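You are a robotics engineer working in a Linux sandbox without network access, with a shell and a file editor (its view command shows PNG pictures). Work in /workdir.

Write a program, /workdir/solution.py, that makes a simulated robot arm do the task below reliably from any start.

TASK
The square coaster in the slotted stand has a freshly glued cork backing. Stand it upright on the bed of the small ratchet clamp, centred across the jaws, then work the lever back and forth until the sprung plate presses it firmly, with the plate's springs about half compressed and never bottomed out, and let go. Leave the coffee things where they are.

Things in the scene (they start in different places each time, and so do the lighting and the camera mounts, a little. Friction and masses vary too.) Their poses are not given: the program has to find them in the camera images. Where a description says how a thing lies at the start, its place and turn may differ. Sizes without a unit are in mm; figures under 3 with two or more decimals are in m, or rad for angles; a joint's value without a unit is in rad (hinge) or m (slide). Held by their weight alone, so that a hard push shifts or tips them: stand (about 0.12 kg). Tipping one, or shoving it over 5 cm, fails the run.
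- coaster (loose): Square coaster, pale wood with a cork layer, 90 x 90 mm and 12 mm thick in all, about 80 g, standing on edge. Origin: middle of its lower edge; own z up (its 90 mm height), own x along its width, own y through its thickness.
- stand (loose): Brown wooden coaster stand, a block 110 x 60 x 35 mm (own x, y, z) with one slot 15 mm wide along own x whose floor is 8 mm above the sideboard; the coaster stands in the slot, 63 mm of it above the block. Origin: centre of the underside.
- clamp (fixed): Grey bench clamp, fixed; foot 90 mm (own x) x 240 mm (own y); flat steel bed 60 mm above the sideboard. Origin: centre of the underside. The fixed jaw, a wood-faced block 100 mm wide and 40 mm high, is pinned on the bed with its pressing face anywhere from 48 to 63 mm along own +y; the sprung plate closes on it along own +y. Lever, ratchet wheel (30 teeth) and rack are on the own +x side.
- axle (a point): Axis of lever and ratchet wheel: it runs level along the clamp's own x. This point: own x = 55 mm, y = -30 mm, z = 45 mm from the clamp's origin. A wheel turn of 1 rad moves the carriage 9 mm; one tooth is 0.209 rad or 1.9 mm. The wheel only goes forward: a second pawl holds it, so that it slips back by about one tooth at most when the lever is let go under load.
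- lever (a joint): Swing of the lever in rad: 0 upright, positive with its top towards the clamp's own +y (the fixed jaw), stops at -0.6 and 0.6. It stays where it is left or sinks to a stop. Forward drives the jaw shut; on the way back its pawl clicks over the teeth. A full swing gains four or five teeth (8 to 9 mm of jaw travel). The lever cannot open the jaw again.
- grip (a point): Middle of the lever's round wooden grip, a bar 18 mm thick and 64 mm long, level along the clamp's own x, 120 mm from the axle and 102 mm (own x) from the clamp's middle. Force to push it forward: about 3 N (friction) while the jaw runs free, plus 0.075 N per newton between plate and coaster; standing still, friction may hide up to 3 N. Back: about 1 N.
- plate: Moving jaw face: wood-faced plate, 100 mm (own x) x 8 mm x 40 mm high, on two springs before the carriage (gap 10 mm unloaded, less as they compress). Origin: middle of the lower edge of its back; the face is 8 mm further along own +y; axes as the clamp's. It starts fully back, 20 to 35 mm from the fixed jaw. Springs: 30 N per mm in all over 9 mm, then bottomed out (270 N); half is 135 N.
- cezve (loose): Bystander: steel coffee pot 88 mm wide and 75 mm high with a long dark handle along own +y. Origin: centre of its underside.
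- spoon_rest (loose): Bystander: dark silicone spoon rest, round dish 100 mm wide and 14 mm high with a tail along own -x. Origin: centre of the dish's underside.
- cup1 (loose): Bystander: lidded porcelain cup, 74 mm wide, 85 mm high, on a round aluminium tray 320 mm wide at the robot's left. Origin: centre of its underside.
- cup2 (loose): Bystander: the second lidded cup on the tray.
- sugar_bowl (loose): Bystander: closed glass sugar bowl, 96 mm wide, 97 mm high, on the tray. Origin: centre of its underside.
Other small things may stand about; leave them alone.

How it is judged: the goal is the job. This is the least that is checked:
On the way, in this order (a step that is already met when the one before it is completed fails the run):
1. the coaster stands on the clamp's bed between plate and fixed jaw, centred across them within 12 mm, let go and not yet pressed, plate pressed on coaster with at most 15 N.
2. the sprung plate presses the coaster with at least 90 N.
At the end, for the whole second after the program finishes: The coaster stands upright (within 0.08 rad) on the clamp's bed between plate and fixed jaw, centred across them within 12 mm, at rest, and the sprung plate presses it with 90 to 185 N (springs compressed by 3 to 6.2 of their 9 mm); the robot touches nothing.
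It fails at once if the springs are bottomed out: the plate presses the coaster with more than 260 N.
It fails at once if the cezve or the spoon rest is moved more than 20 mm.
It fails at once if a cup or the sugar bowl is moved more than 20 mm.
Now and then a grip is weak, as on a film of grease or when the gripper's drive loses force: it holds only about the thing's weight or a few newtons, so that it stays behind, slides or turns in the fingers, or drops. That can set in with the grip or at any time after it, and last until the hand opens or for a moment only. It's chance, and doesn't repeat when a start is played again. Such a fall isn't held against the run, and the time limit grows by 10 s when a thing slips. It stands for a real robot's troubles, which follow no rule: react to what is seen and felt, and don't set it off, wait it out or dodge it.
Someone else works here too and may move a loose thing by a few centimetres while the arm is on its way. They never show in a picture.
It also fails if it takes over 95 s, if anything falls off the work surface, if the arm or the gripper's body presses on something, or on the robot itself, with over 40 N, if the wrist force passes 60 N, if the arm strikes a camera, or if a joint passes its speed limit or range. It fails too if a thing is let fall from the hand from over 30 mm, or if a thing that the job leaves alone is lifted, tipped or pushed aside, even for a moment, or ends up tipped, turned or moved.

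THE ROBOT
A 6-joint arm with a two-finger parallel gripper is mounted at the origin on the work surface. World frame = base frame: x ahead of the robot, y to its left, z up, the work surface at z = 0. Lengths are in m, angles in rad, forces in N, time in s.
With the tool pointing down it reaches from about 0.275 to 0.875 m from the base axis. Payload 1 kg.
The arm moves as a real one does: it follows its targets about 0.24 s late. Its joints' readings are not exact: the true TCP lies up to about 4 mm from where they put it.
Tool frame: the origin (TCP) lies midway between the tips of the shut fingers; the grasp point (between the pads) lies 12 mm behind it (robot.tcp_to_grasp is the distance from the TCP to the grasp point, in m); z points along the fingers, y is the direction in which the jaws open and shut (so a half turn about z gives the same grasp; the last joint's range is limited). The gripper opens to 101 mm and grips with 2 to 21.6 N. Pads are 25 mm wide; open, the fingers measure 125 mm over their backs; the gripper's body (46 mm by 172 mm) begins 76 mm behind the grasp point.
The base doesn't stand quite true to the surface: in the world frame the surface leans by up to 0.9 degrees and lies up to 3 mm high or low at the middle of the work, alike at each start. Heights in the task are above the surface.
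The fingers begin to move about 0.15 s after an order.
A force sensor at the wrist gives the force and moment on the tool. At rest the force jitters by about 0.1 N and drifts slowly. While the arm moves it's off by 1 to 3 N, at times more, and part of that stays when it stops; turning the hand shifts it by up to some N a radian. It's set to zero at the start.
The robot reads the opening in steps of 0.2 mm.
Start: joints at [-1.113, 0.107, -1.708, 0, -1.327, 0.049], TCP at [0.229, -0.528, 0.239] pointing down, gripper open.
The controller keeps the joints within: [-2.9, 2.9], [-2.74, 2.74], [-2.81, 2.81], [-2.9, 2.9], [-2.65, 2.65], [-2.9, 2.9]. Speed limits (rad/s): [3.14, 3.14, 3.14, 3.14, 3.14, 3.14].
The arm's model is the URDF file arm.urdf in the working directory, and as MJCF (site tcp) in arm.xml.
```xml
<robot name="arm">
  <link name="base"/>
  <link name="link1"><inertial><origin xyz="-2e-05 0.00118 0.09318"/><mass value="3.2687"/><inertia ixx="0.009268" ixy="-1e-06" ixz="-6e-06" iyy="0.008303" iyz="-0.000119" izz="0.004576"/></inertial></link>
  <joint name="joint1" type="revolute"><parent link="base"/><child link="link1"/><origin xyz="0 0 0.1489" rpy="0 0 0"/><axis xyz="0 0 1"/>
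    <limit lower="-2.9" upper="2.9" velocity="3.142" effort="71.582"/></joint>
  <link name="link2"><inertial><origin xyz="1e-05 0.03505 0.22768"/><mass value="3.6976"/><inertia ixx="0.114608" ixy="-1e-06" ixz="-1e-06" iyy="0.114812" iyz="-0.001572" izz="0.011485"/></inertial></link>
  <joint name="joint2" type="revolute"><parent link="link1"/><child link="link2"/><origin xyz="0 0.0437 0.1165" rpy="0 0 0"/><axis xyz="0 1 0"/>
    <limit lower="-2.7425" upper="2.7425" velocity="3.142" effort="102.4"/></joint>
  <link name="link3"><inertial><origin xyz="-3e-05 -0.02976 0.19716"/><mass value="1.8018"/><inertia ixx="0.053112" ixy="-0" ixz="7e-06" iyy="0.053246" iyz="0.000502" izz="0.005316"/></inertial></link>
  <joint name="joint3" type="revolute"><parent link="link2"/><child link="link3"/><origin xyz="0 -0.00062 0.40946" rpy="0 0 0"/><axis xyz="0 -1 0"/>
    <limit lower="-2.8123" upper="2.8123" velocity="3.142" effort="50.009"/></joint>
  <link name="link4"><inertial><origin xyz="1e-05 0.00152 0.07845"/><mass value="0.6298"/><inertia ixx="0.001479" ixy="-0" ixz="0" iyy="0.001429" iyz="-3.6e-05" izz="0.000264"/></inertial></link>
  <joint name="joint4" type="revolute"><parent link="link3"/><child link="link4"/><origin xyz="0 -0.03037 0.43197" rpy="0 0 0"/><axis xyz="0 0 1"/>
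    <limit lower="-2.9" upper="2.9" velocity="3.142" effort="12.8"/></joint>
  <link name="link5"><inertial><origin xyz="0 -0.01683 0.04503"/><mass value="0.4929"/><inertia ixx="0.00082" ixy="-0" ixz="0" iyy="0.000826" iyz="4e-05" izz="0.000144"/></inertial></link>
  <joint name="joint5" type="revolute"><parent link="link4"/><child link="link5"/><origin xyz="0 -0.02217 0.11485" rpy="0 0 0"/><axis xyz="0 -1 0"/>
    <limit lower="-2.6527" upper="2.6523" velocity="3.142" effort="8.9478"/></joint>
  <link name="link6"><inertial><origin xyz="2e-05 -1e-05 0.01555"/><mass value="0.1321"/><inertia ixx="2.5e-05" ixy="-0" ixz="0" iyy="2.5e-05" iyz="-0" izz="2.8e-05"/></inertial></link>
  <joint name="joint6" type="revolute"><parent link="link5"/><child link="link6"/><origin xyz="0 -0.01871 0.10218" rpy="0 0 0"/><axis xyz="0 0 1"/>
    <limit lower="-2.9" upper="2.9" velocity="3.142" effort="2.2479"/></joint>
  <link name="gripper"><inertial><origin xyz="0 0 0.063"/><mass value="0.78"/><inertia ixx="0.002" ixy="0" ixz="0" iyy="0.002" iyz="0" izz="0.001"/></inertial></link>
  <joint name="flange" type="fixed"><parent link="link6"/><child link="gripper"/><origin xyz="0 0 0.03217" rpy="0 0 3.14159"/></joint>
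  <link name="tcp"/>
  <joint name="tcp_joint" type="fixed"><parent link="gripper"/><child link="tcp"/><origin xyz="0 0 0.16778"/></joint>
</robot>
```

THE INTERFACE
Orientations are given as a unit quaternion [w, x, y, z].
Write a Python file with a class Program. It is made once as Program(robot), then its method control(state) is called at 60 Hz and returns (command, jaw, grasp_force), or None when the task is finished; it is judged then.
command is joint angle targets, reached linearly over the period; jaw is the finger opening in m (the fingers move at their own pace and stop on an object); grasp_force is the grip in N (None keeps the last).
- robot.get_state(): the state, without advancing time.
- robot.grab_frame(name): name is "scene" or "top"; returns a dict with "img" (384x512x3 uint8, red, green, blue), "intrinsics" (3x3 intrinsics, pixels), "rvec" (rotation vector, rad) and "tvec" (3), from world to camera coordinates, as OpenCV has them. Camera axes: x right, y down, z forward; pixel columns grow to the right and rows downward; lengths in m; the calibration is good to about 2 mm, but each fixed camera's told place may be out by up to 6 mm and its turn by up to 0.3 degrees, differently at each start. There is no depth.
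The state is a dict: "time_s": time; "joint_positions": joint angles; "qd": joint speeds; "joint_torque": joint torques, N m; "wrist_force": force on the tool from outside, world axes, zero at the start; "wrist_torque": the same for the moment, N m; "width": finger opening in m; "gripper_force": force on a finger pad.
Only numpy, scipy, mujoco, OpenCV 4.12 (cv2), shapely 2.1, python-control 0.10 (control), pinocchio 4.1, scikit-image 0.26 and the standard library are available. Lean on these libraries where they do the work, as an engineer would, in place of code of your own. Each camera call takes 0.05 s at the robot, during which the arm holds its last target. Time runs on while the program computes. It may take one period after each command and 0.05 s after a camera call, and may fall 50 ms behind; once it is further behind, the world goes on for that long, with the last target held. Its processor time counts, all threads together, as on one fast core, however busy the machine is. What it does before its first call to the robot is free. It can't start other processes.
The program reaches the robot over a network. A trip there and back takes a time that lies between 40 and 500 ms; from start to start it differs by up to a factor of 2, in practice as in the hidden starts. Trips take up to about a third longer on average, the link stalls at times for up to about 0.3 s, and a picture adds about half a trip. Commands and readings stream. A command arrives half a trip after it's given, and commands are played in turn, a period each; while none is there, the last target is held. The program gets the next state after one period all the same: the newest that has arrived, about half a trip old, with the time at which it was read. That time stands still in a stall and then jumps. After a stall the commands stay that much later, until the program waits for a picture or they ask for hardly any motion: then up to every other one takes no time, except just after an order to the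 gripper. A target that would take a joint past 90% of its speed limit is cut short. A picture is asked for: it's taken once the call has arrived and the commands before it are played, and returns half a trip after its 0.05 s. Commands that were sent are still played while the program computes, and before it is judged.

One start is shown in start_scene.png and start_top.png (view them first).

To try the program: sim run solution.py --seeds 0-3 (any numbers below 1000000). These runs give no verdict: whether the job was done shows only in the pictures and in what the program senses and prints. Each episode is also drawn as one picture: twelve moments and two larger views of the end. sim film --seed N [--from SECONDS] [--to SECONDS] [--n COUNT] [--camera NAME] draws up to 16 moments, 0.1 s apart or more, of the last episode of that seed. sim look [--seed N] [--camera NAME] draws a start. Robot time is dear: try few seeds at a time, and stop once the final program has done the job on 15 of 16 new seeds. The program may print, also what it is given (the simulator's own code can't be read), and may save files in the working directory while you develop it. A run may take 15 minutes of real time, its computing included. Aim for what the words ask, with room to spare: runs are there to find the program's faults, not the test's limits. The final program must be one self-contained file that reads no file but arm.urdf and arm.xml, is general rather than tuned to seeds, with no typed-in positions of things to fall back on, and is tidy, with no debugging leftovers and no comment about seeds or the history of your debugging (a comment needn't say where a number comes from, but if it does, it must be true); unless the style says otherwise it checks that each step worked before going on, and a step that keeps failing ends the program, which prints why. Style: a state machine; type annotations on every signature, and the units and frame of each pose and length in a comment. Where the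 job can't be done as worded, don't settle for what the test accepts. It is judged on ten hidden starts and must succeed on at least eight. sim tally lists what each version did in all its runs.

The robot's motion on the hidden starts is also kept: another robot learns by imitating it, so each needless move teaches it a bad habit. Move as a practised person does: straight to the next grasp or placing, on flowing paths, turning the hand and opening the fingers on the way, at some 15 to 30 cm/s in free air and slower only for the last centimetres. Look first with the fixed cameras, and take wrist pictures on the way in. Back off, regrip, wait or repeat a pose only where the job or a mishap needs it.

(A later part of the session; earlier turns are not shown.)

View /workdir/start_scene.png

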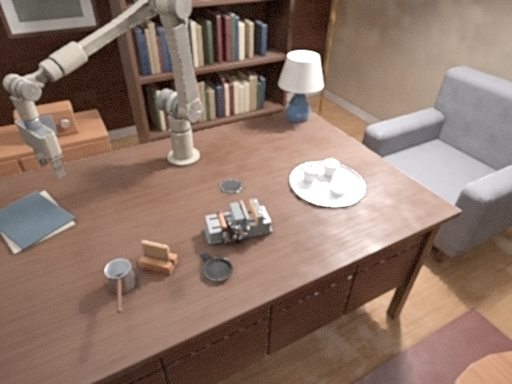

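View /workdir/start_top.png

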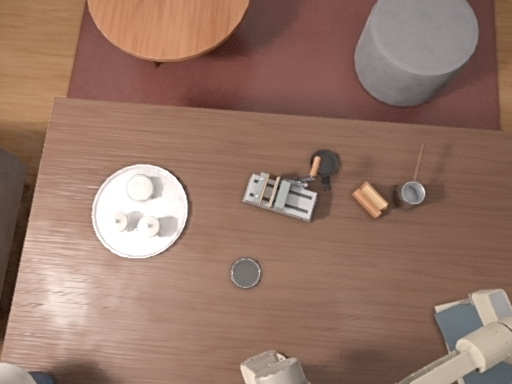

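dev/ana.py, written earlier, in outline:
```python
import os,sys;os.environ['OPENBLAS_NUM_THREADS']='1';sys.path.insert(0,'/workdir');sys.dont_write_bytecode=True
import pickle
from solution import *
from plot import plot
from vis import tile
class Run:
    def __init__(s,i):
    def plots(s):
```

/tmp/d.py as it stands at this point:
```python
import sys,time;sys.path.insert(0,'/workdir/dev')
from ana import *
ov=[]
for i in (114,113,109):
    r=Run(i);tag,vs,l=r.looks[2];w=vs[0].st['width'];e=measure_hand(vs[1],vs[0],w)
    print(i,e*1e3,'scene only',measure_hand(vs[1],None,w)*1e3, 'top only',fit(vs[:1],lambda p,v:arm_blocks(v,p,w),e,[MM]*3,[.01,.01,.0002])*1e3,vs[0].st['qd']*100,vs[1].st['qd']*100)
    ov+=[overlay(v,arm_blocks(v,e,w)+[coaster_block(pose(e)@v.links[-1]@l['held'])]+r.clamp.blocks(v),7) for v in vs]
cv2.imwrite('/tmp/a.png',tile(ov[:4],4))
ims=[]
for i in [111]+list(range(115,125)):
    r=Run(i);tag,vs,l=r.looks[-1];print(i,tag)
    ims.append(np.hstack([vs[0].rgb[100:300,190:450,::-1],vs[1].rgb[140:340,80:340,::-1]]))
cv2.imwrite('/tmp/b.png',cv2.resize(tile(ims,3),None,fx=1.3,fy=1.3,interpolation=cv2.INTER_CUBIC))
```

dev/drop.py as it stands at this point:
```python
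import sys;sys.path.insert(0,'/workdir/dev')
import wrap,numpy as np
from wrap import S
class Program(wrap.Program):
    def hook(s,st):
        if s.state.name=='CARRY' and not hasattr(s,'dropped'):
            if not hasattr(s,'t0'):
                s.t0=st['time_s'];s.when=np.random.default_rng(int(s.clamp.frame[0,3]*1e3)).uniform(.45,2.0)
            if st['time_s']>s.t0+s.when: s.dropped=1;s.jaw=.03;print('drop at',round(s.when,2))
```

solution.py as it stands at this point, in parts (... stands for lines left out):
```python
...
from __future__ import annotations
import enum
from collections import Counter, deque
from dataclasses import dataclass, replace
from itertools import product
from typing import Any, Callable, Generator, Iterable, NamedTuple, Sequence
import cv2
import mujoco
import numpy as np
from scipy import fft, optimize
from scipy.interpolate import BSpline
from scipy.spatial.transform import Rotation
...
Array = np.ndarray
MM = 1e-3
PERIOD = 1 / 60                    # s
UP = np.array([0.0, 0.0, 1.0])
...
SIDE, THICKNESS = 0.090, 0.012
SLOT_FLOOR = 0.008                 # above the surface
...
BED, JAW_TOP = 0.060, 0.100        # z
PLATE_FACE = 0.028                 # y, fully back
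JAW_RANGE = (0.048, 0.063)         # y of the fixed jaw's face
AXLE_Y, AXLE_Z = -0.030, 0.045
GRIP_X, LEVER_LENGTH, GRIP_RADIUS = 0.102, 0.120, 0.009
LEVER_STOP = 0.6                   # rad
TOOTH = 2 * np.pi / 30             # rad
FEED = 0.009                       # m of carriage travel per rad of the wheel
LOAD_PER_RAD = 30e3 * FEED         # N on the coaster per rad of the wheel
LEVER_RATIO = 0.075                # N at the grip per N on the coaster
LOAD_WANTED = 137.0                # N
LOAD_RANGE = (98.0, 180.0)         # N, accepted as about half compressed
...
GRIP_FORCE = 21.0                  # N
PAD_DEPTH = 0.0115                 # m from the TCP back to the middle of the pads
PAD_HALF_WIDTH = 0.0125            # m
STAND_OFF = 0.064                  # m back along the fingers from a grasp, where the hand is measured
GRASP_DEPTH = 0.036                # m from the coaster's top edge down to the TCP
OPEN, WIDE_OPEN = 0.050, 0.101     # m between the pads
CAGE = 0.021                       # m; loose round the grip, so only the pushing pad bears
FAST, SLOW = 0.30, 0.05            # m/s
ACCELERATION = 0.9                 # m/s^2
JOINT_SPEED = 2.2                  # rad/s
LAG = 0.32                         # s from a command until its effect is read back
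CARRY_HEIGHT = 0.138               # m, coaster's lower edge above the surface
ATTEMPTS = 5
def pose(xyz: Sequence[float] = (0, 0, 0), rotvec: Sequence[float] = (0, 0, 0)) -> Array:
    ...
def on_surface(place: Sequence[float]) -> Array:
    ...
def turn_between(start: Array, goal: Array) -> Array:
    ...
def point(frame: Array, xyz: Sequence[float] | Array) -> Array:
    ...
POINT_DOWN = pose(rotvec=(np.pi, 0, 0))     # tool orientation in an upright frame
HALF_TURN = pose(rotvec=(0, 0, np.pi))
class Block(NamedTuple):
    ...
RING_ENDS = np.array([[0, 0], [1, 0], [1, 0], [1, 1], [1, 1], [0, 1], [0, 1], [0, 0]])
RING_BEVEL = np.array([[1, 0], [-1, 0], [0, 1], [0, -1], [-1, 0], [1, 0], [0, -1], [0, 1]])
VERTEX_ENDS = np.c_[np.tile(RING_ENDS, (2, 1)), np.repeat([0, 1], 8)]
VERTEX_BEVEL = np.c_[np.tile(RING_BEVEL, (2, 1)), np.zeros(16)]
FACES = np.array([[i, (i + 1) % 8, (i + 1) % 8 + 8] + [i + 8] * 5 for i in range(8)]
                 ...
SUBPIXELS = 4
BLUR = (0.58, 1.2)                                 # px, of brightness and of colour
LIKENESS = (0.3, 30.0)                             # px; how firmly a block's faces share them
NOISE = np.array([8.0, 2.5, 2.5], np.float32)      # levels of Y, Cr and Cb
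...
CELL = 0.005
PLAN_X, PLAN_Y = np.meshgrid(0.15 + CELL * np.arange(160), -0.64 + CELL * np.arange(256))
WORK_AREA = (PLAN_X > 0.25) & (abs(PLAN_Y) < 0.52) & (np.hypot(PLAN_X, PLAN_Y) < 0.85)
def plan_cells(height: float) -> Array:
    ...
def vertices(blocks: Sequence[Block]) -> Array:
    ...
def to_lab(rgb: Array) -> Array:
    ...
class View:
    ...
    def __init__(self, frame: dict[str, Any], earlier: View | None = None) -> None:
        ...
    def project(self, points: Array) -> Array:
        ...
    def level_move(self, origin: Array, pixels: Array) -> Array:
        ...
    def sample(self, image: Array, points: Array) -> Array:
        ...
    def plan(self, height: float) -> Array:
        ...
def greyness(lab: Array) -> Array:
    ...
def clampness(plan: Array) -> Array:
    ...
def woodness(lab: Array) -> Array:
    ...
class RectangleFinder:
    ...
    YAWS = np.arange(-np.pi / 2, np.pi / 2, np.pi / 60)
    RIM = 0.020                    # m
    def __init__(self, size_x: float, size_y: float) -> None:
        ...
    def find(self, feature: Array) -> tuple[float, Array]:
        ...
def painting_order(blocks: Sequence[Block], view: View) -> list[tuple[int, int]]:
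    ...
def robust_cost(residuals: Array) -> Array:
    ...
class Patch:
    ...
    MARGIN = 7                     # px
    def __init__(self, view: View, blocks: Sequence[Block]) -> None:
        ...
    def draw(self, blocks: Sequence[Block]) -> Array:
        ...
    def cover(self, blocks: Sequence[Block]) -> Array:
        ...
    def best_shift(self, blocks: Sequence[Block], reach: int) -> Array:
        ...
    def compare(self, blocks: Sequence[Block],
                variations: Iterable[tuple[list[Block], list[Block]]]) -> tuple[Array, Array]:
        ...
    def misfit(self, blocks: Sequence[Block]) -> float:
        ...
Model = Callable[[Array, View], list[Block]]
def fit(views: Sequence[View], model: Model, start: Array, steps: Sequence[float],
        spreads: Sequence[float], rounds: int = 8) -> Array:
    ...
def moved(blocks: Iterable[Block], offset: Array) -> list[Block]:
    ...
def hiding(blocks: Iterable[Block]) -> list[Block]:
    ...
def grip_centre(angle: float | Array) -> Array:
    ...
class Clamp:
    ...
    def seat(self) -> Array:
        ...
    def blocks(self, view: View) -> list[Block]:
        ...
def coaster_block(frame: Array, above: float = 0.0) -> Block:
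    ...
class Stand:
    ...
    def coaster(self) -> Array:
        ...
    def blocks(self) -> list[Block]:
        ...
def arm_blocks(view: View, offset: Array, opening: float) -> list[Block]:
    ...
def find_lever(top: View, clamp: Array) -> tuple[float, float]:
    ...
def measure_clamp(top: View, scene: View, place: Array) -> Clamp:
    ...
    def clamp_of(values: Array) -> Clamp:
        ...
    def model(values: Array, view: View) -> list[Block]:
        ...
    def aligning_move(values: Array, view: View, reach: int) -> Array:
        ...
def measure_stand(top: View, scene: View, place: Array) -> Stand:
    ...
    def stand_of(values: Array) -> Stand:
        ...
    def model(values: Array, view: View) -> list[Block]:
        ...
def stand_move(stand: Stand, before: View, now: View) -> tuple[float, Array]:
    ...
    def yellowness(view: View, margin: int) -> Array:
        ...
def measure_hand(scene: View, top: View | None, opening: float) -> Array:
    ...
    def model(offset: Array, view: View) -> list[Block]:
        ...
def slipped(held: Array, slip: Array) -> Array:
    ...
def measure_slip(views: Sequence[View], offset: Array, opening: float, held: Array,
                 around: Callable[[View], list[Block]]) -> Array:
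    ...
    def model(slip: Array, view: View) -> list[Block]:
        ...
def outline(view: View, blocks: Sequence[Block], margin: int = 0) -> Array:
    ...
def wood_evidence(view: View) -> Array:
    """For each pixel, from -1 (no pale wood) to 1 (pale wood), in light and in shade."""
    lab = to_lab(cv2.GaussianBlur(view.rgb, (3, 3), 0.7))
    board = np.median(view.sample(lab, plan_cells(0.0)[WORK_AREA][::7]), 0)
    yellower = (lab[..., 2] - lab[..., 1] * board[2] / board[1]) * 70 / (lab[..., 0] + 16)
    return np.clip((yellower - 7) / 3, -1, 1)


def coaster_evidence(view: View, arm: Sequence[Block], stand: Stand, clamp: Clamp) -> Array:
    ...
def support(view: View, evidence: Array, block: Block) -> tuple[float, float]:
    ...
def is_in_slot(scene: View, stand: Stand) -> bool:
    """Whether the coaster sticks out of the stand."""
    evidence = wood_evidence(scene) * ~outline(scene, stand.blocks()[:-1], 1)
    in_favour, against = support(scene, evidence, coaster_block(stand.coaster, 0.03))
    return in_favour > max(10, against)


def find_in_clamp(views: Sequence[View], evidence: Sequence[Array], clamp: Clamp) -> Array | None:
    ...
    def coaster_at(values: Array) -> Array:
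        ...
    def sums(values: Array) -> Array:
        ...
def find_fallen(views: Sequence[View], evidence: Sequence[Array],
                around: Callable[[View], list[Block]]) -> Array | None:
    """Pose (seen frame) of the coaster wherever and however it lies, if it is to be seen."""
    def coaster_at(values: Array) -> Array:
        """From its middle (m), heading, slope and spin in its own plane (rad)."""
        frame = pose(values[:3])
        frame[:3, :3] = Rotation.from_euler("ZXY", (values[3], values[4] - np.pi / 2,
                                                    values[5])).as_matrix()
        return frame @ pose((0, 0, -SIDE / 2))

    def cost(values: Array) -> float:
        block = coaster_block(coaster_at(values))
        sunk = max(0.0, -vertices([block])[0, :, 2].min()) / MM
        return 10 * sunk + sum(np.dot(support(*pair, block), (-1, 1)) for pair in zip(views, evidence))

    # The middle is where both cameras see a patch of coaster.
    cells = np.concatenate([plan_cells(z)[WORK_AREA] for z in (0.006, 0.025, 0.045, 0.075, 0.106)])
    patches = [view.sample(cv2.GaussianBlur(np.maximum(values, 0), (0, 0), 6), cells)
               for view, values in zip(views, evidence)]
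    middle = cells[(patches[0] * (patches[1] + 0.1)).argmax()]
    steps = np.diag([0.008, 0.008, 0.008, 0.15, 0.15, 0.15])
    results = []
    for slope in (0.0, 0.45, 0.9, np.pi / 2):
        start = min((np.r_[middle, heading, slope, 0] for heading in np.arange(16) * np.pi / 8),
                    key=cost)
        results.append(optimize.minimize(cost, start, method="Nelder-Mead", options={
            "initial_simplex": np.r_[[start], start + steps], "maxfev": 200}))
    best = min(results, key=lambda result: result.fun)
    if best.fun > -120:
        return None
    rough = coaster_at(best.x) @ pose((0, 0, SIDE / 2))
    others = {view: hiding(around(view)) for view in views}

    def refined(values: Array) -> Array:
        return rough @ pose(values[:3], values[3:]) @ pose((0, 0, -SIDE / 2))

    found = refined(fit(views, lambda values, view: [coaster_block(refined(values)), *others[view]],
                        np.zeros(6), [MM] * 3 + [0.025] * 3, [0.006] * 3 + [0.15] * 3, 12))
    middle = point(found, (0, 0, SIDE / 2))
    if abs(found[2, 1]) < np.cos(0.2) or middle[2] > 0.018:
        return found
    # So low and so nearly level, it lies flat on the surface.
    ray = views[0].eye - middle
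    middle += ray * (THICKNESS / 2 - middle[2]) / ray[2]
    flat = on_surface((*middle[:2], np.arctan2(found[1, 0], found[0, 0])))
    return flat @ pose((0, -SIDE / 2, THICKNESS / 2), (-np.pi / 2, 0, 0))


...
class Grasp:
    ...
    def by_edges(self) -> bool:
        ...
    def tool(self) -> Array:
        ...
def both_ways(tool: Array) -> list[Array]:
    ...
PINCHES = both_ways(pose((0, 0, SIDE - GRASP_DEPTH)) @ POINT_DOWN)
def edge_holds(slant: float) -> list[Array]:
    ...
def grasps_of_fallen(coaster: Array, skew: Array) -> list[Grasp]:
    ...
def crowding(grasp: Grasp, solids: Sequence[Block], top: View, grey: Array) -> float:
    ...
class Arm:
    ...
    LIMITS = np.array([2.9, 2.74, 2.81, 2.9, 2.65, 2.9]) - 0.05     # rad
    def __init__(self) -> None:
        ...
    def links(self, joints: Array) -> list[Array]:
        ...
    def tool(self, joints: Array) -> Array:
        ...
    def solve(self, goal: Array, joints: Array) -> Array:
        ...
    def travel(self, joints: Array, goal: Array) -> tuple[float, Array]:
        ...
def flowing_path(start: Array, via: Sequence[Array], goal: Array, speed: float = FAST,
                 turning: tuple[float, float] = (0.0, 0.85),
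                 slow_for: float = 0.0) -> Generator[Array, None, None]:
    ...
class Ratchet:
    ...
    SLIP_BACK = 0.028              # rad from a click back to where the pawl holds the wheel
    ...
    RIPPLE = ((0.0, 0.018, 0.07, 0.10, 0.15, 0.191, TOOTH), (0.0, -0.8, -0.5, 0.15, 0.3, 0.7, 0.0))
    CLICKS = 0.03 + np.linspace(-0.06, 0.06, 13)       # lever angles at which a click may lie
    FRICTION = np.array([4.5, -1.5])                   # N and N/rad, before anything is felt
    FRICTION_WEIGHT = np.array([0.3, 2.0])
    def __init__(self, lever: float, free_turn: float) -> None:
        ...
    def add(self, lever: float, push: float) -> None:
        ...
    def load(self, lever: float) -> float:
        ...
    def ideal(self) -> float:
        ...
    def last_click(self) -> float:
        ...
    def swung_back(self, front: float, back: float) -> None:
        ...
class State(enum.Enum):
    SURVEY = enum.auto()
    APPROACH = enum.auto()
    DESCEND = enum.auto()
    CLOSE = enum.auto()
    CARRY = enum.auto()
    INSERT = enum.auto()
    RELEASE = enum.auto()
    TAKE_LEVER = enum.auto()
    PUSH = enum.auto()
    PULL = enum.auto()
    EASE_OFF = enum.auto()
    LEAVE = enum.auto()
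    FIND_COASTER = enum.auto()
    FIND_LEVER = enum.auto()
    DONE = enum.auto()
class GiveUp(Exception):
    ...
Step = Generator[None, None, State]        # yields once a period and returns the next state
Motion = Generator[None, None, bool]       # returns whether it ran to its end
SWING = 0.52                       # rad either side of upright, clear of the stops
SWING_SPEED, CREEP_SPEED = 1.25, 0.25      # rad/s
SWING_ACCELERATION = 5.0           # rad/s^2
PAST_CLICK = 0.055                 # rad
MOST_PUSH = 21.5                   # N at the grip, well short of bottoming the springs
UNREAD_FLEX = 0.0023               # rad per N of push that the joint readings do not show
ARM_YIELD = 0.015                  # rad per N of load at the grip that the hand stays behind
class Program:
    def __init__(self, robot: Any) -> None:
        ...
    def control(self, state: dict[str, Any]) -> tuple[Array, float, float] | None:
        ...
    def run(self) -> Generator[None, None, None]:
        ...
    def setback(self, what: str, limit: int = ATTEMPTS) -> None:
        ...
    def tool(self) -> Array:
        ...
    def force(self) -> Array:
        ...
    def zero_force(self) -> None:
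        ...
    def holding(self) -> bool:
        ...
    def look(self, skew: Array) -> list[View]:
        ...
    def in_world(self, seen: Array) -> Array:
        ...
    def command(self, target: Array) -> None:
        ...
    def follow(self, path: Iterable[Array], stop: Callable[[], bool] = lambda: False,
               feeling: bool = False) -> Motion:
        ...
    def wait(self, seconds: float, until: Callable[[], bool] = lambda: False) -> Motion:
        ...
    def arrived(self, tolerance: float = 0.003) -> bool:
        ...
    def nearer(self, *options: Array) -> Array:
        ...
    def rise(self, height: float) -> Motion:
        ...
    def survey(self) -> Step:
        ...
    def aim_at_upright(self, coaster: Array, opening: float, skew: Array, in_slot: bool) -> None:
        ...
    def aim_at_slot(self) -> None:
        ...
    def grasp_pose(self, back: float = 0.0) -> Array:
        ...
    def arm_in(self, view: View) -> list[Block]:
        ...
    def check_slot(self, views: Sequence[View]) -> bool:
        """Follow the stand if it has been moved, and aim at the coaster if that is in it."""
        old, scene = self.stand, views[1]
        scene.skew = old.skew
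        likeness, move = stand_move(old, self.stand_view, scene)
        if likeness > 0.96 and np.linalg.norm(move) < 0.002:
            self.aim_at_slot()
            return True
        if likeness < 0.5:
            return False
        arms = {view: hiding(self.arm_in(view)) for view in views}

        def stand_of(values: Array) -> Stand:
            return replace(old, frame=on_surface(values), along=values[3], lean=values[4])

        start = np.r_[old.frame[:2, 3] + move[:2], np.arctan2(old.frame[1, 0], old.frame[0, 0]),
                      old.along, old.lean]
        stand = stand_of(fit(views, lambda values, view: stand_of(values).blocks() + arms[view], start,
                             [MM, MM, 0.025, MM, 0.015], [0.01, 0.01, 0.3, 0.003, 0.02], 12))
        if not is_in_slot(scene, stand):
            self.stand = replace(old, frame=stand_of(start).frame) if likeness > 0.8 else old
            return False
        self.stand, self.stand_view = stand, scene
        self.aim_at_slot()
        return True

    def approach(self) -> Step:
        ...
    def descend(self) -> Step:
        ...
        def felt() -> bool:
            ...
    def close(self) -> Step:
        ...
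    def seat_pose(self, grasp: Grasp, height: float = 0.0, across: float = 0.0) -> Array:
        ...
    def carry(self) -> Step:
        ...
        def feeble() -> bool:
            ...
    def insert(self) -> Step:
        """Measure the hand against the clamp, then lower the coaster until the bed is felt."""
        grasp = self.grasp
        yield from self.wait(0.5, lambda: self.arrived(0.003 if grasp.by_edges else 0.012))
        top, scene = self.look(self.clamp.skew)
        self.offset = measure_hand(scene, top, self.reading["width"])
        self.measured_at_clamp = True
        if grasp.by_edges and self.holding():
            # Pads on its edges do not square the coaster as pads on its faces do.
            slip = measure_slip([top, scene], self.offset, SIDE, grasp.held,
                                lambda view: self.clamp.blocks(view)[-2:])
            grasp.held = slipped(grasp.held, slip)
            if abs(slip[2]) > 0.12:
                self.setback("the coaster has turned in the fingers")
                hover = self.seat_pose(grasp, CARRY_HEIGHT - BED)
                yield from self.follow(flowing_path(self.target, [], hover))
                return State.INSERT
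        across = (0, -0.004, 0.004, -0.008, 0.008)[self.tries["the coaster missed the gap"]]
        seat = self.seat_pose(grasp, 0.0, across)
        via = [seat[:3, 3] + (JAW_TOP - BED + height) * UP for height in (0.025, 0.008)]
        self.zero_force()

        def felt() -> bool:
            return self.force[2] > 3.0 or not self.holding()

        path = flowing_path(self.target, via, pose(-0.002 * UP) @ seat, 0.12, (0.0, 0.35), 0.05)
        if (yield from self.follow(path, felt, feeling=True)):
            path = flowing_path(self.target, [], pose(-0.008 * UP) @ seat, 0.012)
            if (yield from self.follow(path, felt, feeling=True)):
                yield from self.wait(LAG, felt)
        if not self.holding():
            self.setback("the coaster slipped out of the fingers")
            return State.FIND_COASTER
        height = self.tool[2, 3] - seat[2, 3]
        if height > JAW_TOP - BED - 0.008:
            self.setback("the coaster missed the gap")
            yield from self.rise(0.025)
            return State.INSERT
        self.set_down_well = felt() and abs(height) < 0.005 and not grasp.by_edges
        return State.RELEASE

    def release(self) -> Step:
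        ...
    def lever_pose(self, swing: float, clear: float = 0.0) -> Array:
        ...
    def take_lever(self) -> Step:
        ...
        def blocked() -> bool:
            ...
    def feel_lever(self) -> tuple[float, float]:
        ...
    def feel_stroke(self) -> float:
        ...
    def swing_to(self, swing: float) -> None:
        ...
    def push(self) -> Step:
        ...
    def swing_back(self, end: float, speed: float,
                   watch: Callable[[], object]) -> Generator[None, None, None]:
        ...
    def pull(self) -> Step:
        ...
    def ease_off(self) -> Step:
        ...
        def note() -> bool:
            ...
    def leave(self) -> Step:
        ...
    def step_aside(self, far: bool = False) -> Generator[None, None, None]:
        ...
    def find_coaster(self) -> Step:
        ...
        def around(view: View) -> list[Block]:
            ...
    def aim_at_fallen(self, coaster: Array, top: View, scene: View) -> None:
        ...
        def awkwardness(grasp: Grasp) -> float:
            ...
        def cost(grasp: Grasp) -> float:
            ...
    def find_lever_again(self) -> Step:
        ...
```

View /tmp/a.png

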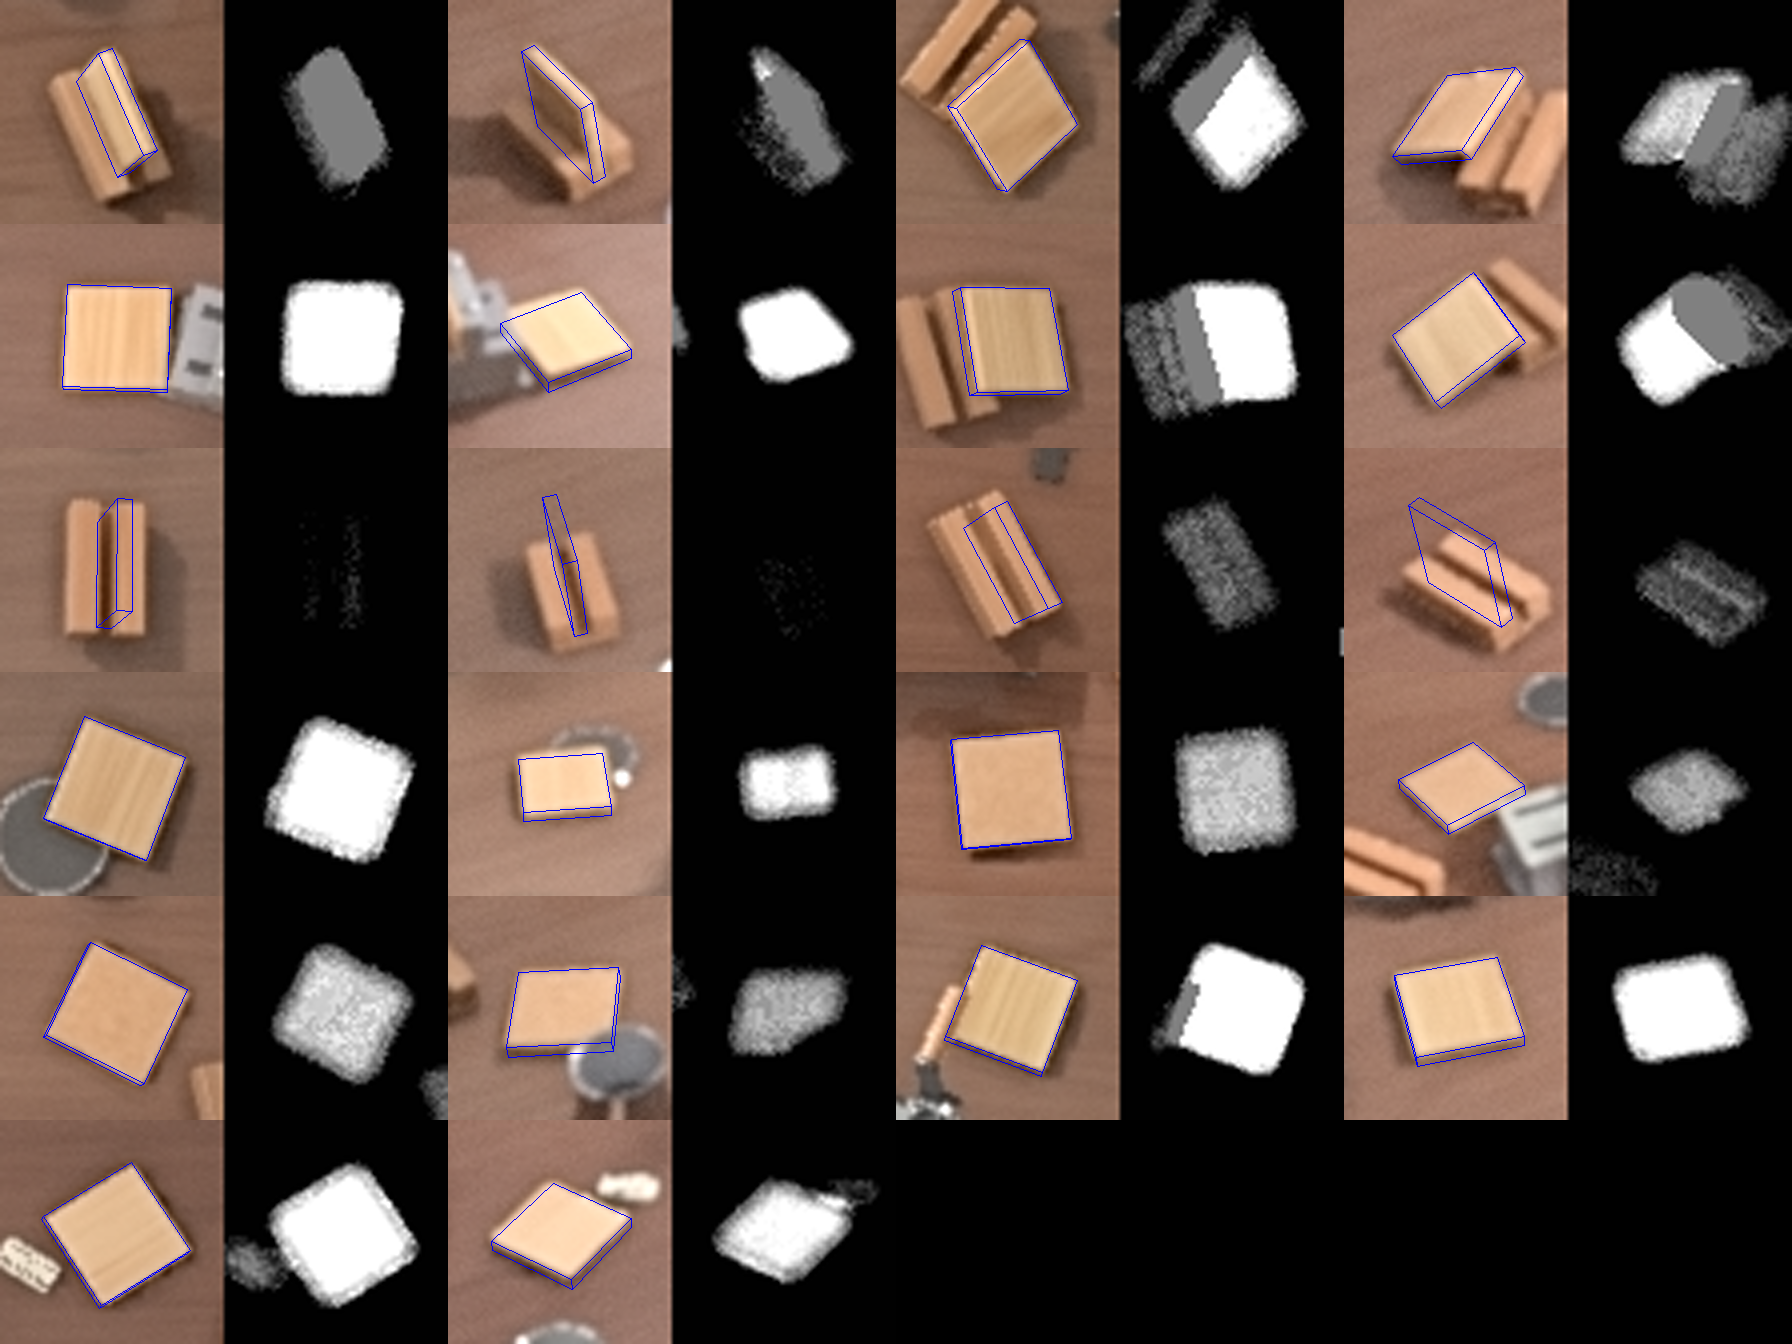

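```bash
cd /workdir; cat > /tmp/d.py <<'E'
import sys;sys.path.insert(0,'/workdir/dev')
from ana import *
def feats(v):
    lab=to_lab(cv2.GaussianBlur(v.rgb,(3,3),.7));B=np.median(v.sample(lab,plan_cells(0.)[WORK_AREA][::7]),0);L,a,b=lab.transpose(2,0,1);k=(L+16)/(B[0]+16)
    return [b-a-(B[2]-B[1]),(b-a)/k-(B[2]-B[1]),(b-a-(B[2]-B[1])*k)/np.minimum(k,1)]
for i in list(range(102,125)):
    r=Run(i);v=r.looks[1][1][1];st=outline(v,r.stand.blocks()[:-1],1)
    c=outline(v,[coaster_block(r.stand.coaster,.03)])&~st;ring=outline(v,r.stand.blocks(),14)&~outline(v,r.stand.blocks(),3)&~outline(v,arm_blocks(v,np.zeros(3),.05),4)
    print(i,c.sum(),*[(np.percentile(f[c],[20,50]),np.percentile(f[ring],[50,95])) for f in feats(v)])
E
python /tmp/d.py | sed 's/array//g'
```

```text
102 128 (([3.5, 6.5]), ([-0.4,  0.3])) (([3.7, 5.1]), ([-0.1,  0.7])) (([4.3, 6.2]), ([-0.1,  0.7]))
103 131 (([2.6, 5.7]), ([-0.3,  0.3])) (([2.8, 5. ]), ([-0.2,  0.5])) (([2.8, 6.2]), ([-0.2,  0.5]))
104 60 (([7.1, 9.4]), ([-0.1,  0.7])) (([5. , 6.6]), ([-0. ,  0.8])) (([6.7, 8.9]), ([-0. ,  0.8]))
105 71 (([3.9, 6.4]), ([-0.7,  0.2])) (([4.5, 5.8]), ([-0.3,  0.8])) (([4.8, 6.6]), ([-0.3,  0.8]))
106 48 (([5.6, 6.4]), ([0.5, 1.2])) (([3.6, 4.3]), ([0.7, 1.7])) (([4.9, 5.6]), ([0.7, 1.7]))
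107 77 (([4.5, 7.5]), ([-0. ,  1.1])) (([4.3, 6.4]), ([0. , 1.8])) (([4.6, 7.8]), ([0. , 1.8]))
108 59 (([6.6, 8.5]), ([0.6, 1.2])) (([4.9, 6.1]), ([0.7, 1.3])) (([6. , 7.9]), ([0.7, 1.3]))
109 60 (([5.6, 7. ]), ([0.5, 1.4])) (([5.2, 6.4]), ([1.1, 1.9])) (([6.1, 7.7]), ([1.1, 1.9]))
110 109 (([4.1, 6.4]), ([0.1, 1. ])) (([4.3, 5.3]), ([0.2, 1.1])) (([4.8, 6.3]), ([0.2, 1.1]))
111 54 (([4.2, 6.8]), ([-0.4,  0.5])) (([4.1, 5.1]), ([-0.1,  0.7])) (([4.6, 6.5]), ([-0.1,  0.7]))
112 60 (([5.9, 8.8]), ([0. , 0.7])) (([4.6, 5.6]), ([0.2, 0.8])) (([5.7, 7.9]), ([0.2, 0.8]))
113 60 (([6.8, 8.6]), ([-0.3,  0.4])) (([5.3, 6.9]), ([-0.3,  0.6])) (([6.6, 8.6]), ([-0.3,  0.6]))
114 60 (([7.6, 9.3]), ([-0.2,  0.7])) (([5.4, 6.4]), ([-0.1,  0.9])) (([7.3, 8.6]), ([-0.1,  0.9]))
115 85 (([ 6.7, 11. ]), ([-0. ,  1.3])) (([5.8, 7.8]), ([0.1, 1.3])) (([ 6.5, 10.4]), ([0.1, 1.3]))
116 57 (([7. , 9.3]), ([-0.2,  0.5])) (([6.2, 7.7]), ([-0.2,  0.6])) (([7.5, 9.8]), ([-0.2,  0.6]))
117 75 (([3.9, 7.1]), ([-0.3,  1. ])) (([4.2, 5.7]), ([-0.2,  1.1])) (([4.6, 7. ]), ([-0.2,  1.1]))
118 58 (([4.7, 5.9]), ([-0.4,  0.5])) (([3.7, 4.3]), ([-0.2,  0.9])) (([4.2, 5.3]), ([-0.2,  0.9]))
119 131 (([2.7, 5.8]), ([-0.4,  0.3])) (([3. , 5.2]), ([-0.3,  0.4])) (([3.1, 6.3]), ([-0.3,  0.4]))
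120 107 (([2.3, 5.8]), ([0.1, 1. ])) (([2.7, 5. ]), ([0.4, 1.1])) (([2.8, 5.7]), ([0.4, 1.1]))
121 128 (([3.1, 6.4]), ([-0.4,  0.3])) (([3.2, 5.2]), ([-0.1,  0.8])) (([3.2, 6.2]), ([-0.1,  0.8]))
122 61 (([4.4, 6. ]), ([-0. ,  0.9])) (([4.2, 5. ]), ([0.2, 1.1])) (([4.7, 6.1]), ([0.2, 1.1]))
123 60 (([4.6, 7. ]), ([-0.5,  0.6])) (([4.6, 6.1]), ([-0.3,  0.7])) (([5.2, 7. ]), ([-0.3,  0.7]))
124 56 (([6.8, 8.6]), ([-0. ,  0.9])) (([5.2, 6.1]), ([0.1, 0.9])) (([6.9, 8.4]), ([0.1, 0.9]))
```

```bash
cd /workdir; python - <<'E'
exec(open('/workdir/dev/ed.py').read())
rep('''    yellower = (lab[..., 2] - lab[..., 1] * board[2] / board[1]) * 70 / (lab[..., 0] + 16)
    return np.clip((yellower - 7) / 3, -1, 1)
''','''    light = (lab[..., 0] + 16) / (board[0] + 16)
    yellower = (lab[..., 2] - lab[..., 1] - light * (board[2] - board[1])) / np.minimum(light, 1)
    return np.clip((yellower - 3) / 1.5, -1, 1 - greyness(lab))
''')
rep("    if likeness > 0.96 and np.linalg.norm(move) < 0.002:","    if likeness > 0.965 and np.linalg.norm(move) < 0.002:")
save()
E
python dev/t7.py
```

View /tmp/a.png

```text
111 [50.1  0.7] 0.99 None 0.31 0.64 False
115 [37.8 37.7] 0.69 None 0.11 0.56 (array([ 485.7, -331. ,   32.1]), np.float64(28.5), np.float64(3.5))
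     grasp True tilt 37.0 [ 493.1 -324.3   37.5] 0.0 0.21
116 [ 0.  54.6] 0.88 None 0.11 0.72 (array([602.4, 132.1,   6. ]), np.float64(0.0), np.float64(0.0))
     grasp True tilt 25.0 [602.6 149.4   1.3] 0.0 0.43
117 [ 0.  76.4] 0.6 None 0.2 1.28 (array([ 533.7, -229.2,   31. ]), np.float64(23.4), np.float64(5.5))
     grasp True tilt 31.0 [ 516.  -229.1   27.6] 0.0 0.44
118 [ 1.2 54.7] 0.9 None 0.15 0.68 (array([528.6, 268.7, 102.8]), np.float64(3.0), np.float64(93.4))
     grasp True tilt 27.0 [544.9 263.5  97.5] 2.0 0.2
119 [  1.4 115.9] 0.84 None 0.14 1.06 (array([554.4,  13.4,  37.1]), np.float64(85.8), np.float64(-8.7))
     grasp False tilt 4.0 [555.   13.1  46.1] 0.0 0.44
120 [ 0.  98.5] 0.82 None 0.11 0.64 (array([347.6,  56.1,   6. ]), np.float64(0.0), np.float64(0.0))
     grasp True tilt 25.0 [363.8  50.    1.3] 0.0 0.3
121 [  0.4 120.2] 0.61 None 0.13 0.77 (array([389. , -57.3,   6. ]), np.float64(0.0), np.float64(0.0))
     grasp True tilt 25.0 [406.1 -54.4   1.3] 0.0 0.26
122 [ 0.  62.1] 0.82 None 0.15 0.76 (array([ 527.4, -217.4,    6. ]), np.float64(0.0), np.float64(0.0))
     grasp True tilt 25.0 [ 511.9 -209.7    1.3] 0.0 0.17
123 [ 0.2 60.6] 0.94 None 0.11 0.53 (array([719.4, -31.5,   6. ]), np.float64(0.0), np.float64(0.0))
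     grasp True tilt 25.0 [715.  -48.3   1.3] 0.0 0.21
124 [ 0.6 53. ] 0.87 None 0.11 0.65 (array([ 544.9, -129.4,    6. ]), np.float64(0.0), np.float64(0.0))
     grasp True tilt 25.0 [ 530.  -138.2    1.3] 0.0 0.19
102 0.95 [0. 0. 0.] [104.2  13.8] [0.62, 0.38] 0.38
103 0.97 [0. 0. 0.] [96.1 16.7] [0.46, -0.14] -0.12
104 0.99 [-0.  0.  0.] [59.5 -0. ] [0.87, -0.45] -0.43
105 0.99 [ 0. -0. -0.] [63.5  2.1] [0.5, -0.34] -0.31
106 0.98 [-0. -0.  0.] [46.4 -0. ] [0.71, 0.26] 0.27
107 0.99 [-0. -0.  0.] [69.9  1.7] [0.46, -0.09] -0.08
108 0.98 [-0.  0.  0.] [57.1 -0. ] [0.54, 0.34] 0.37
109 0.99 [0. 0. 0.] [59.7 -0. ] [0.8, -0.1] -0.1
110 0.99 [0. 0. 0.] [98.7  1. ] [0.54, -0.32] -0.31
111 0.99 [ 0. -0. -0.] [49.2  0.1] [0.5, -0.45] -0.42
112 0.98 [-0.  0.  0.] [57.8 -0. ] [0.6, -0.12] -0.11
113 0.99 [ 0.  0. -0.] [59.4 -0. ] [0.79, 0.43] 0.44
114 0.99 [-0.  0.  0.] [59.7 -0. ] [0.85, -0.45] -0.43
115 0.99 [ 4.4 -1.2  0. ] [78.1  1.2] [0.74, -0.33] -0.32
116 0.99 [-0. -0.  0.] [57. -0.] [0.78, 0.36] 0.37
117 0.98 [0. 0. 0.] [64.7  2.2] [0.44, -0.5] -0.47
118 0.99 [0. 0. 0.] [51.7  0.1] [0.5, -0.36] -0.34
119 0.97 [0. 0. 0.] [97.6 17.2] [0.46, -0.14] -0.12
120 0.97 [6.5 1.6 0. ] [76.8 11.4] [0.4, 0.24] 0.26
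121 0.94 [0. 0. 0.] [100.8  16.2] [0.62, 0.36] 0.38
122 0.98 [ 0. -0.  0.] [55.5  0.6] [0.59, 0.12] 0.13
123 0.99 [-0.  0.  0.] [57.1 -0. ] [0.67, 0.09] 0.1
124 0.99 [-0. -0.  0.] [56. -0.] [0.74, 0.1] 0.11
```

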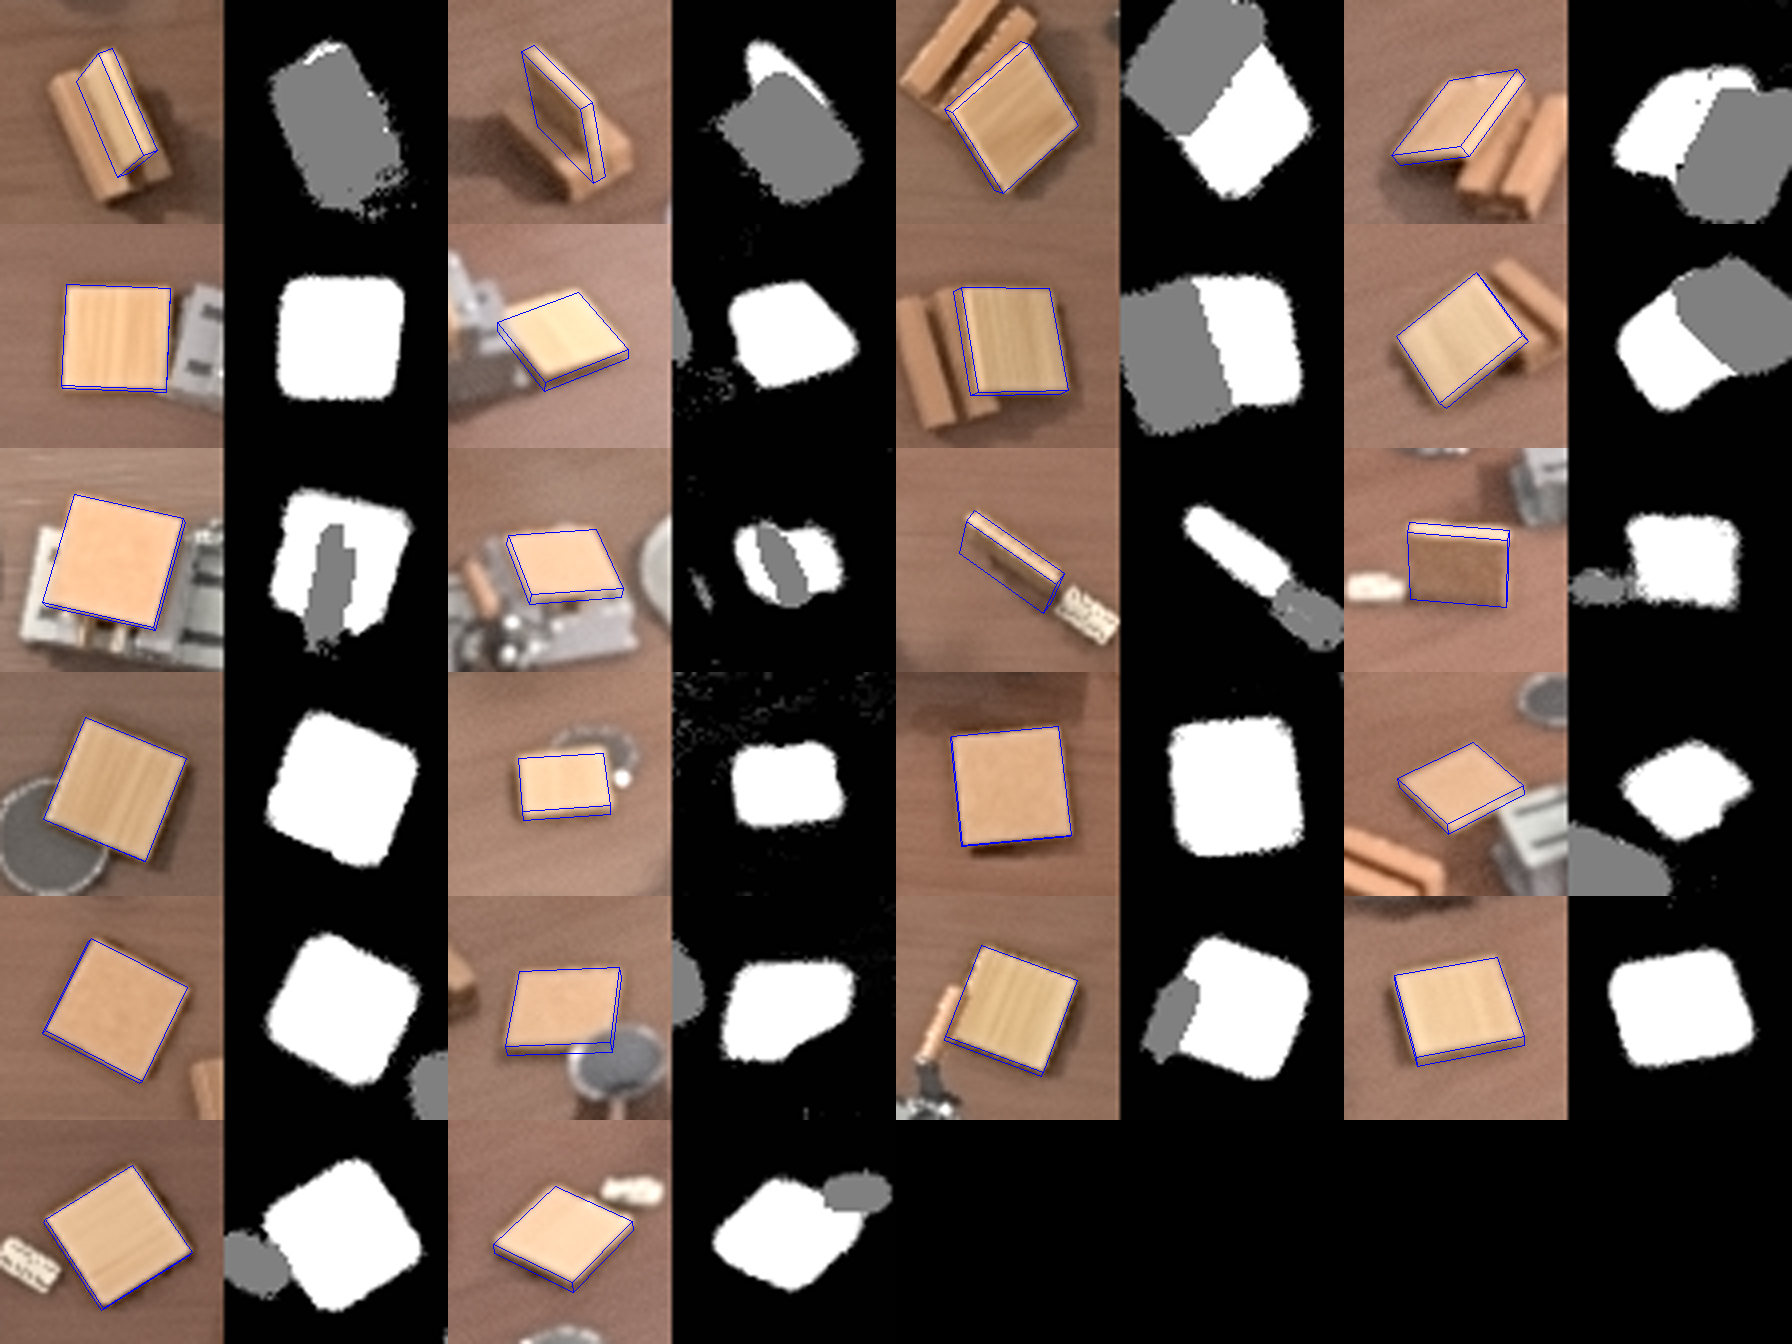

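```bash
cd /workdir; python - <<'E'
exec(open('/workdir/dev/ed.py').read())
rep("    return in_favour > max(10, against)","    return in_favour > max(15, 2.5 * against)")
rep("    if abs(found[2, 1]) < np.cos(0.2) or middle[2] > 0.018:\n        return found\n","    if abs(found[2, 1]) < np.cos(0.2) or middle[2] > 0.018:\n        return pose(max(0.0, -vertices([coaster_block(found)])[0, :, 2].min()) * UP) @ found\n")
rep("abs(height) < 0.005 and not grasp.by_edges","abs(height) < 0.005 and grasp.in_slot")
save()
E
sed -i "s/s.jaw=.03;print/s.jaw=.03;s.t0=1e9;print/" dev/drop.py; sim run dev/drop.py --seeds 11-13 | grep -v -e drawn -e printed;  sim run dev/drop.py --seeds 17-17 | grep -v -e printed
```

```text
seed 11: ran (25.31 s, 0.87 s of it while the program computed)
  peaks (forces smoothed over 0.04 s; joint_speed as a share of its limit): {'wrist_N': 15.88, 'joint_speed': 0.55}
    drop at 0.47
    5.0 s: the coaster slipped out of the fingers
    The plate presses with about 128 N.
    id 127 APPROACH@0.0 DESCEND@2.5 CLOSE@3.6 CARRY@4.2 DESCEND@5.0 CLOSE@6.5 CARRY@7.0 INSERT@9.8 RELEASE@12.1 TAKE_LEVER@12.5 PUSH@14.5 PULL@15.4 PUSH@16.5 PULL@17.6 PUSH@18.7 PULL@19.9 PUSH@21.1 EASE_OFF@22.5 LEAVE@23.2 DONE@23.9
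seed 12: ran (31.69 s, 1.46 s of it while the program computed)
  peaks (forces smoothed over 0.04 s; joint_speed as a share of its limit): {'wrist_N': 17.7, 'joint_speed': 0.47}
    drop at 1.99
    6.4 s: the coaster slipped out of the fingers
    The plate presses with about 154 N.
    id 126 APPROACH@0.0 DESCEND@2.6 CLOSE@3.5 CARRY@4.1 FIND_COASTER@6.4 APPROACH@8.2 DESCEND@11.0 CLOSE@12.8 CARRY@13.2 INSERT@15.2 RELEASE@18.0 FIND_COASTER@18.5 TAKE_LEVER@20.7 PUSH@23.1 PULL@24.0 PUSH@25.1 PULL@26.3 PUSH@27.4 EASE_OFF@28.8 LEAVE@29.5 DONE@30.3
seed 13: ran (28.64 s, 0.77 s of it while the program computed)
  peaks (forces smoothed over 0.04 s; joint_speed as a share of its limit): {'wrist_N': 18.38, 'joint_speed': 0.46}
    drop at 0.5
    4.8 s: the coaster slipped out of the fingers
    The plate presses with about 173 N.
    id 125 APPROACH@0.0 DESCEND@2.4 CLOSE@3.4 CARRY@4.0 FIND_COASTER@4.8 APPROACH@6.8 DESCEND@8.9 CLOSE@9.9 CARRY@10.4 INSERT@12.7 RELEASE@15.0 TAKE_LEVER@15.4 PUSH@17.6 PULL@18.6 PUSH@19.7 PULL@20.8 PUSH@21.9 PULL@22.9 PUSH@24.0 EASE_OFF@25.3 LEAVE@26.3 DONE@27.2
3 run
seed 17: ran (24.77 s, 0.53 s of it while the program computed)
  peaks (forces smoothed over 0.04 s; joint_speed as a share of its limit): {'wrist_N': 15.99, 'joint_speed': 0.44}
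    3.9 s: the grip is weak
    drop at 0.56
    5.1 s: the coaster slipped out of the fingers
    The plate presses with about 137 N.
    id 128 APPROACH@0.0 DESCEND@2.2 CLOSE@3.2 CARRY@3.8 CLOSE@4.2 CARRY@4.8 FIND_COASTER@5.1 DESCEND@5.4 CLOSE@6.5 CARRY@7.1 INSERT@9.4 RELEASE@11.7 TAKE_LEVER@12.2 PUSH@14.0 PULL@14.6 PUSH@15.7 PULL@16.8 PUSH@17.9 PULL@19.3 PUSH@20.5 EASE_OFF@21.7 LEAVE@22.6 DONE@23.4
seed 17 drawn, picture: /workdir/pics/film_50_17.png
1 run
```

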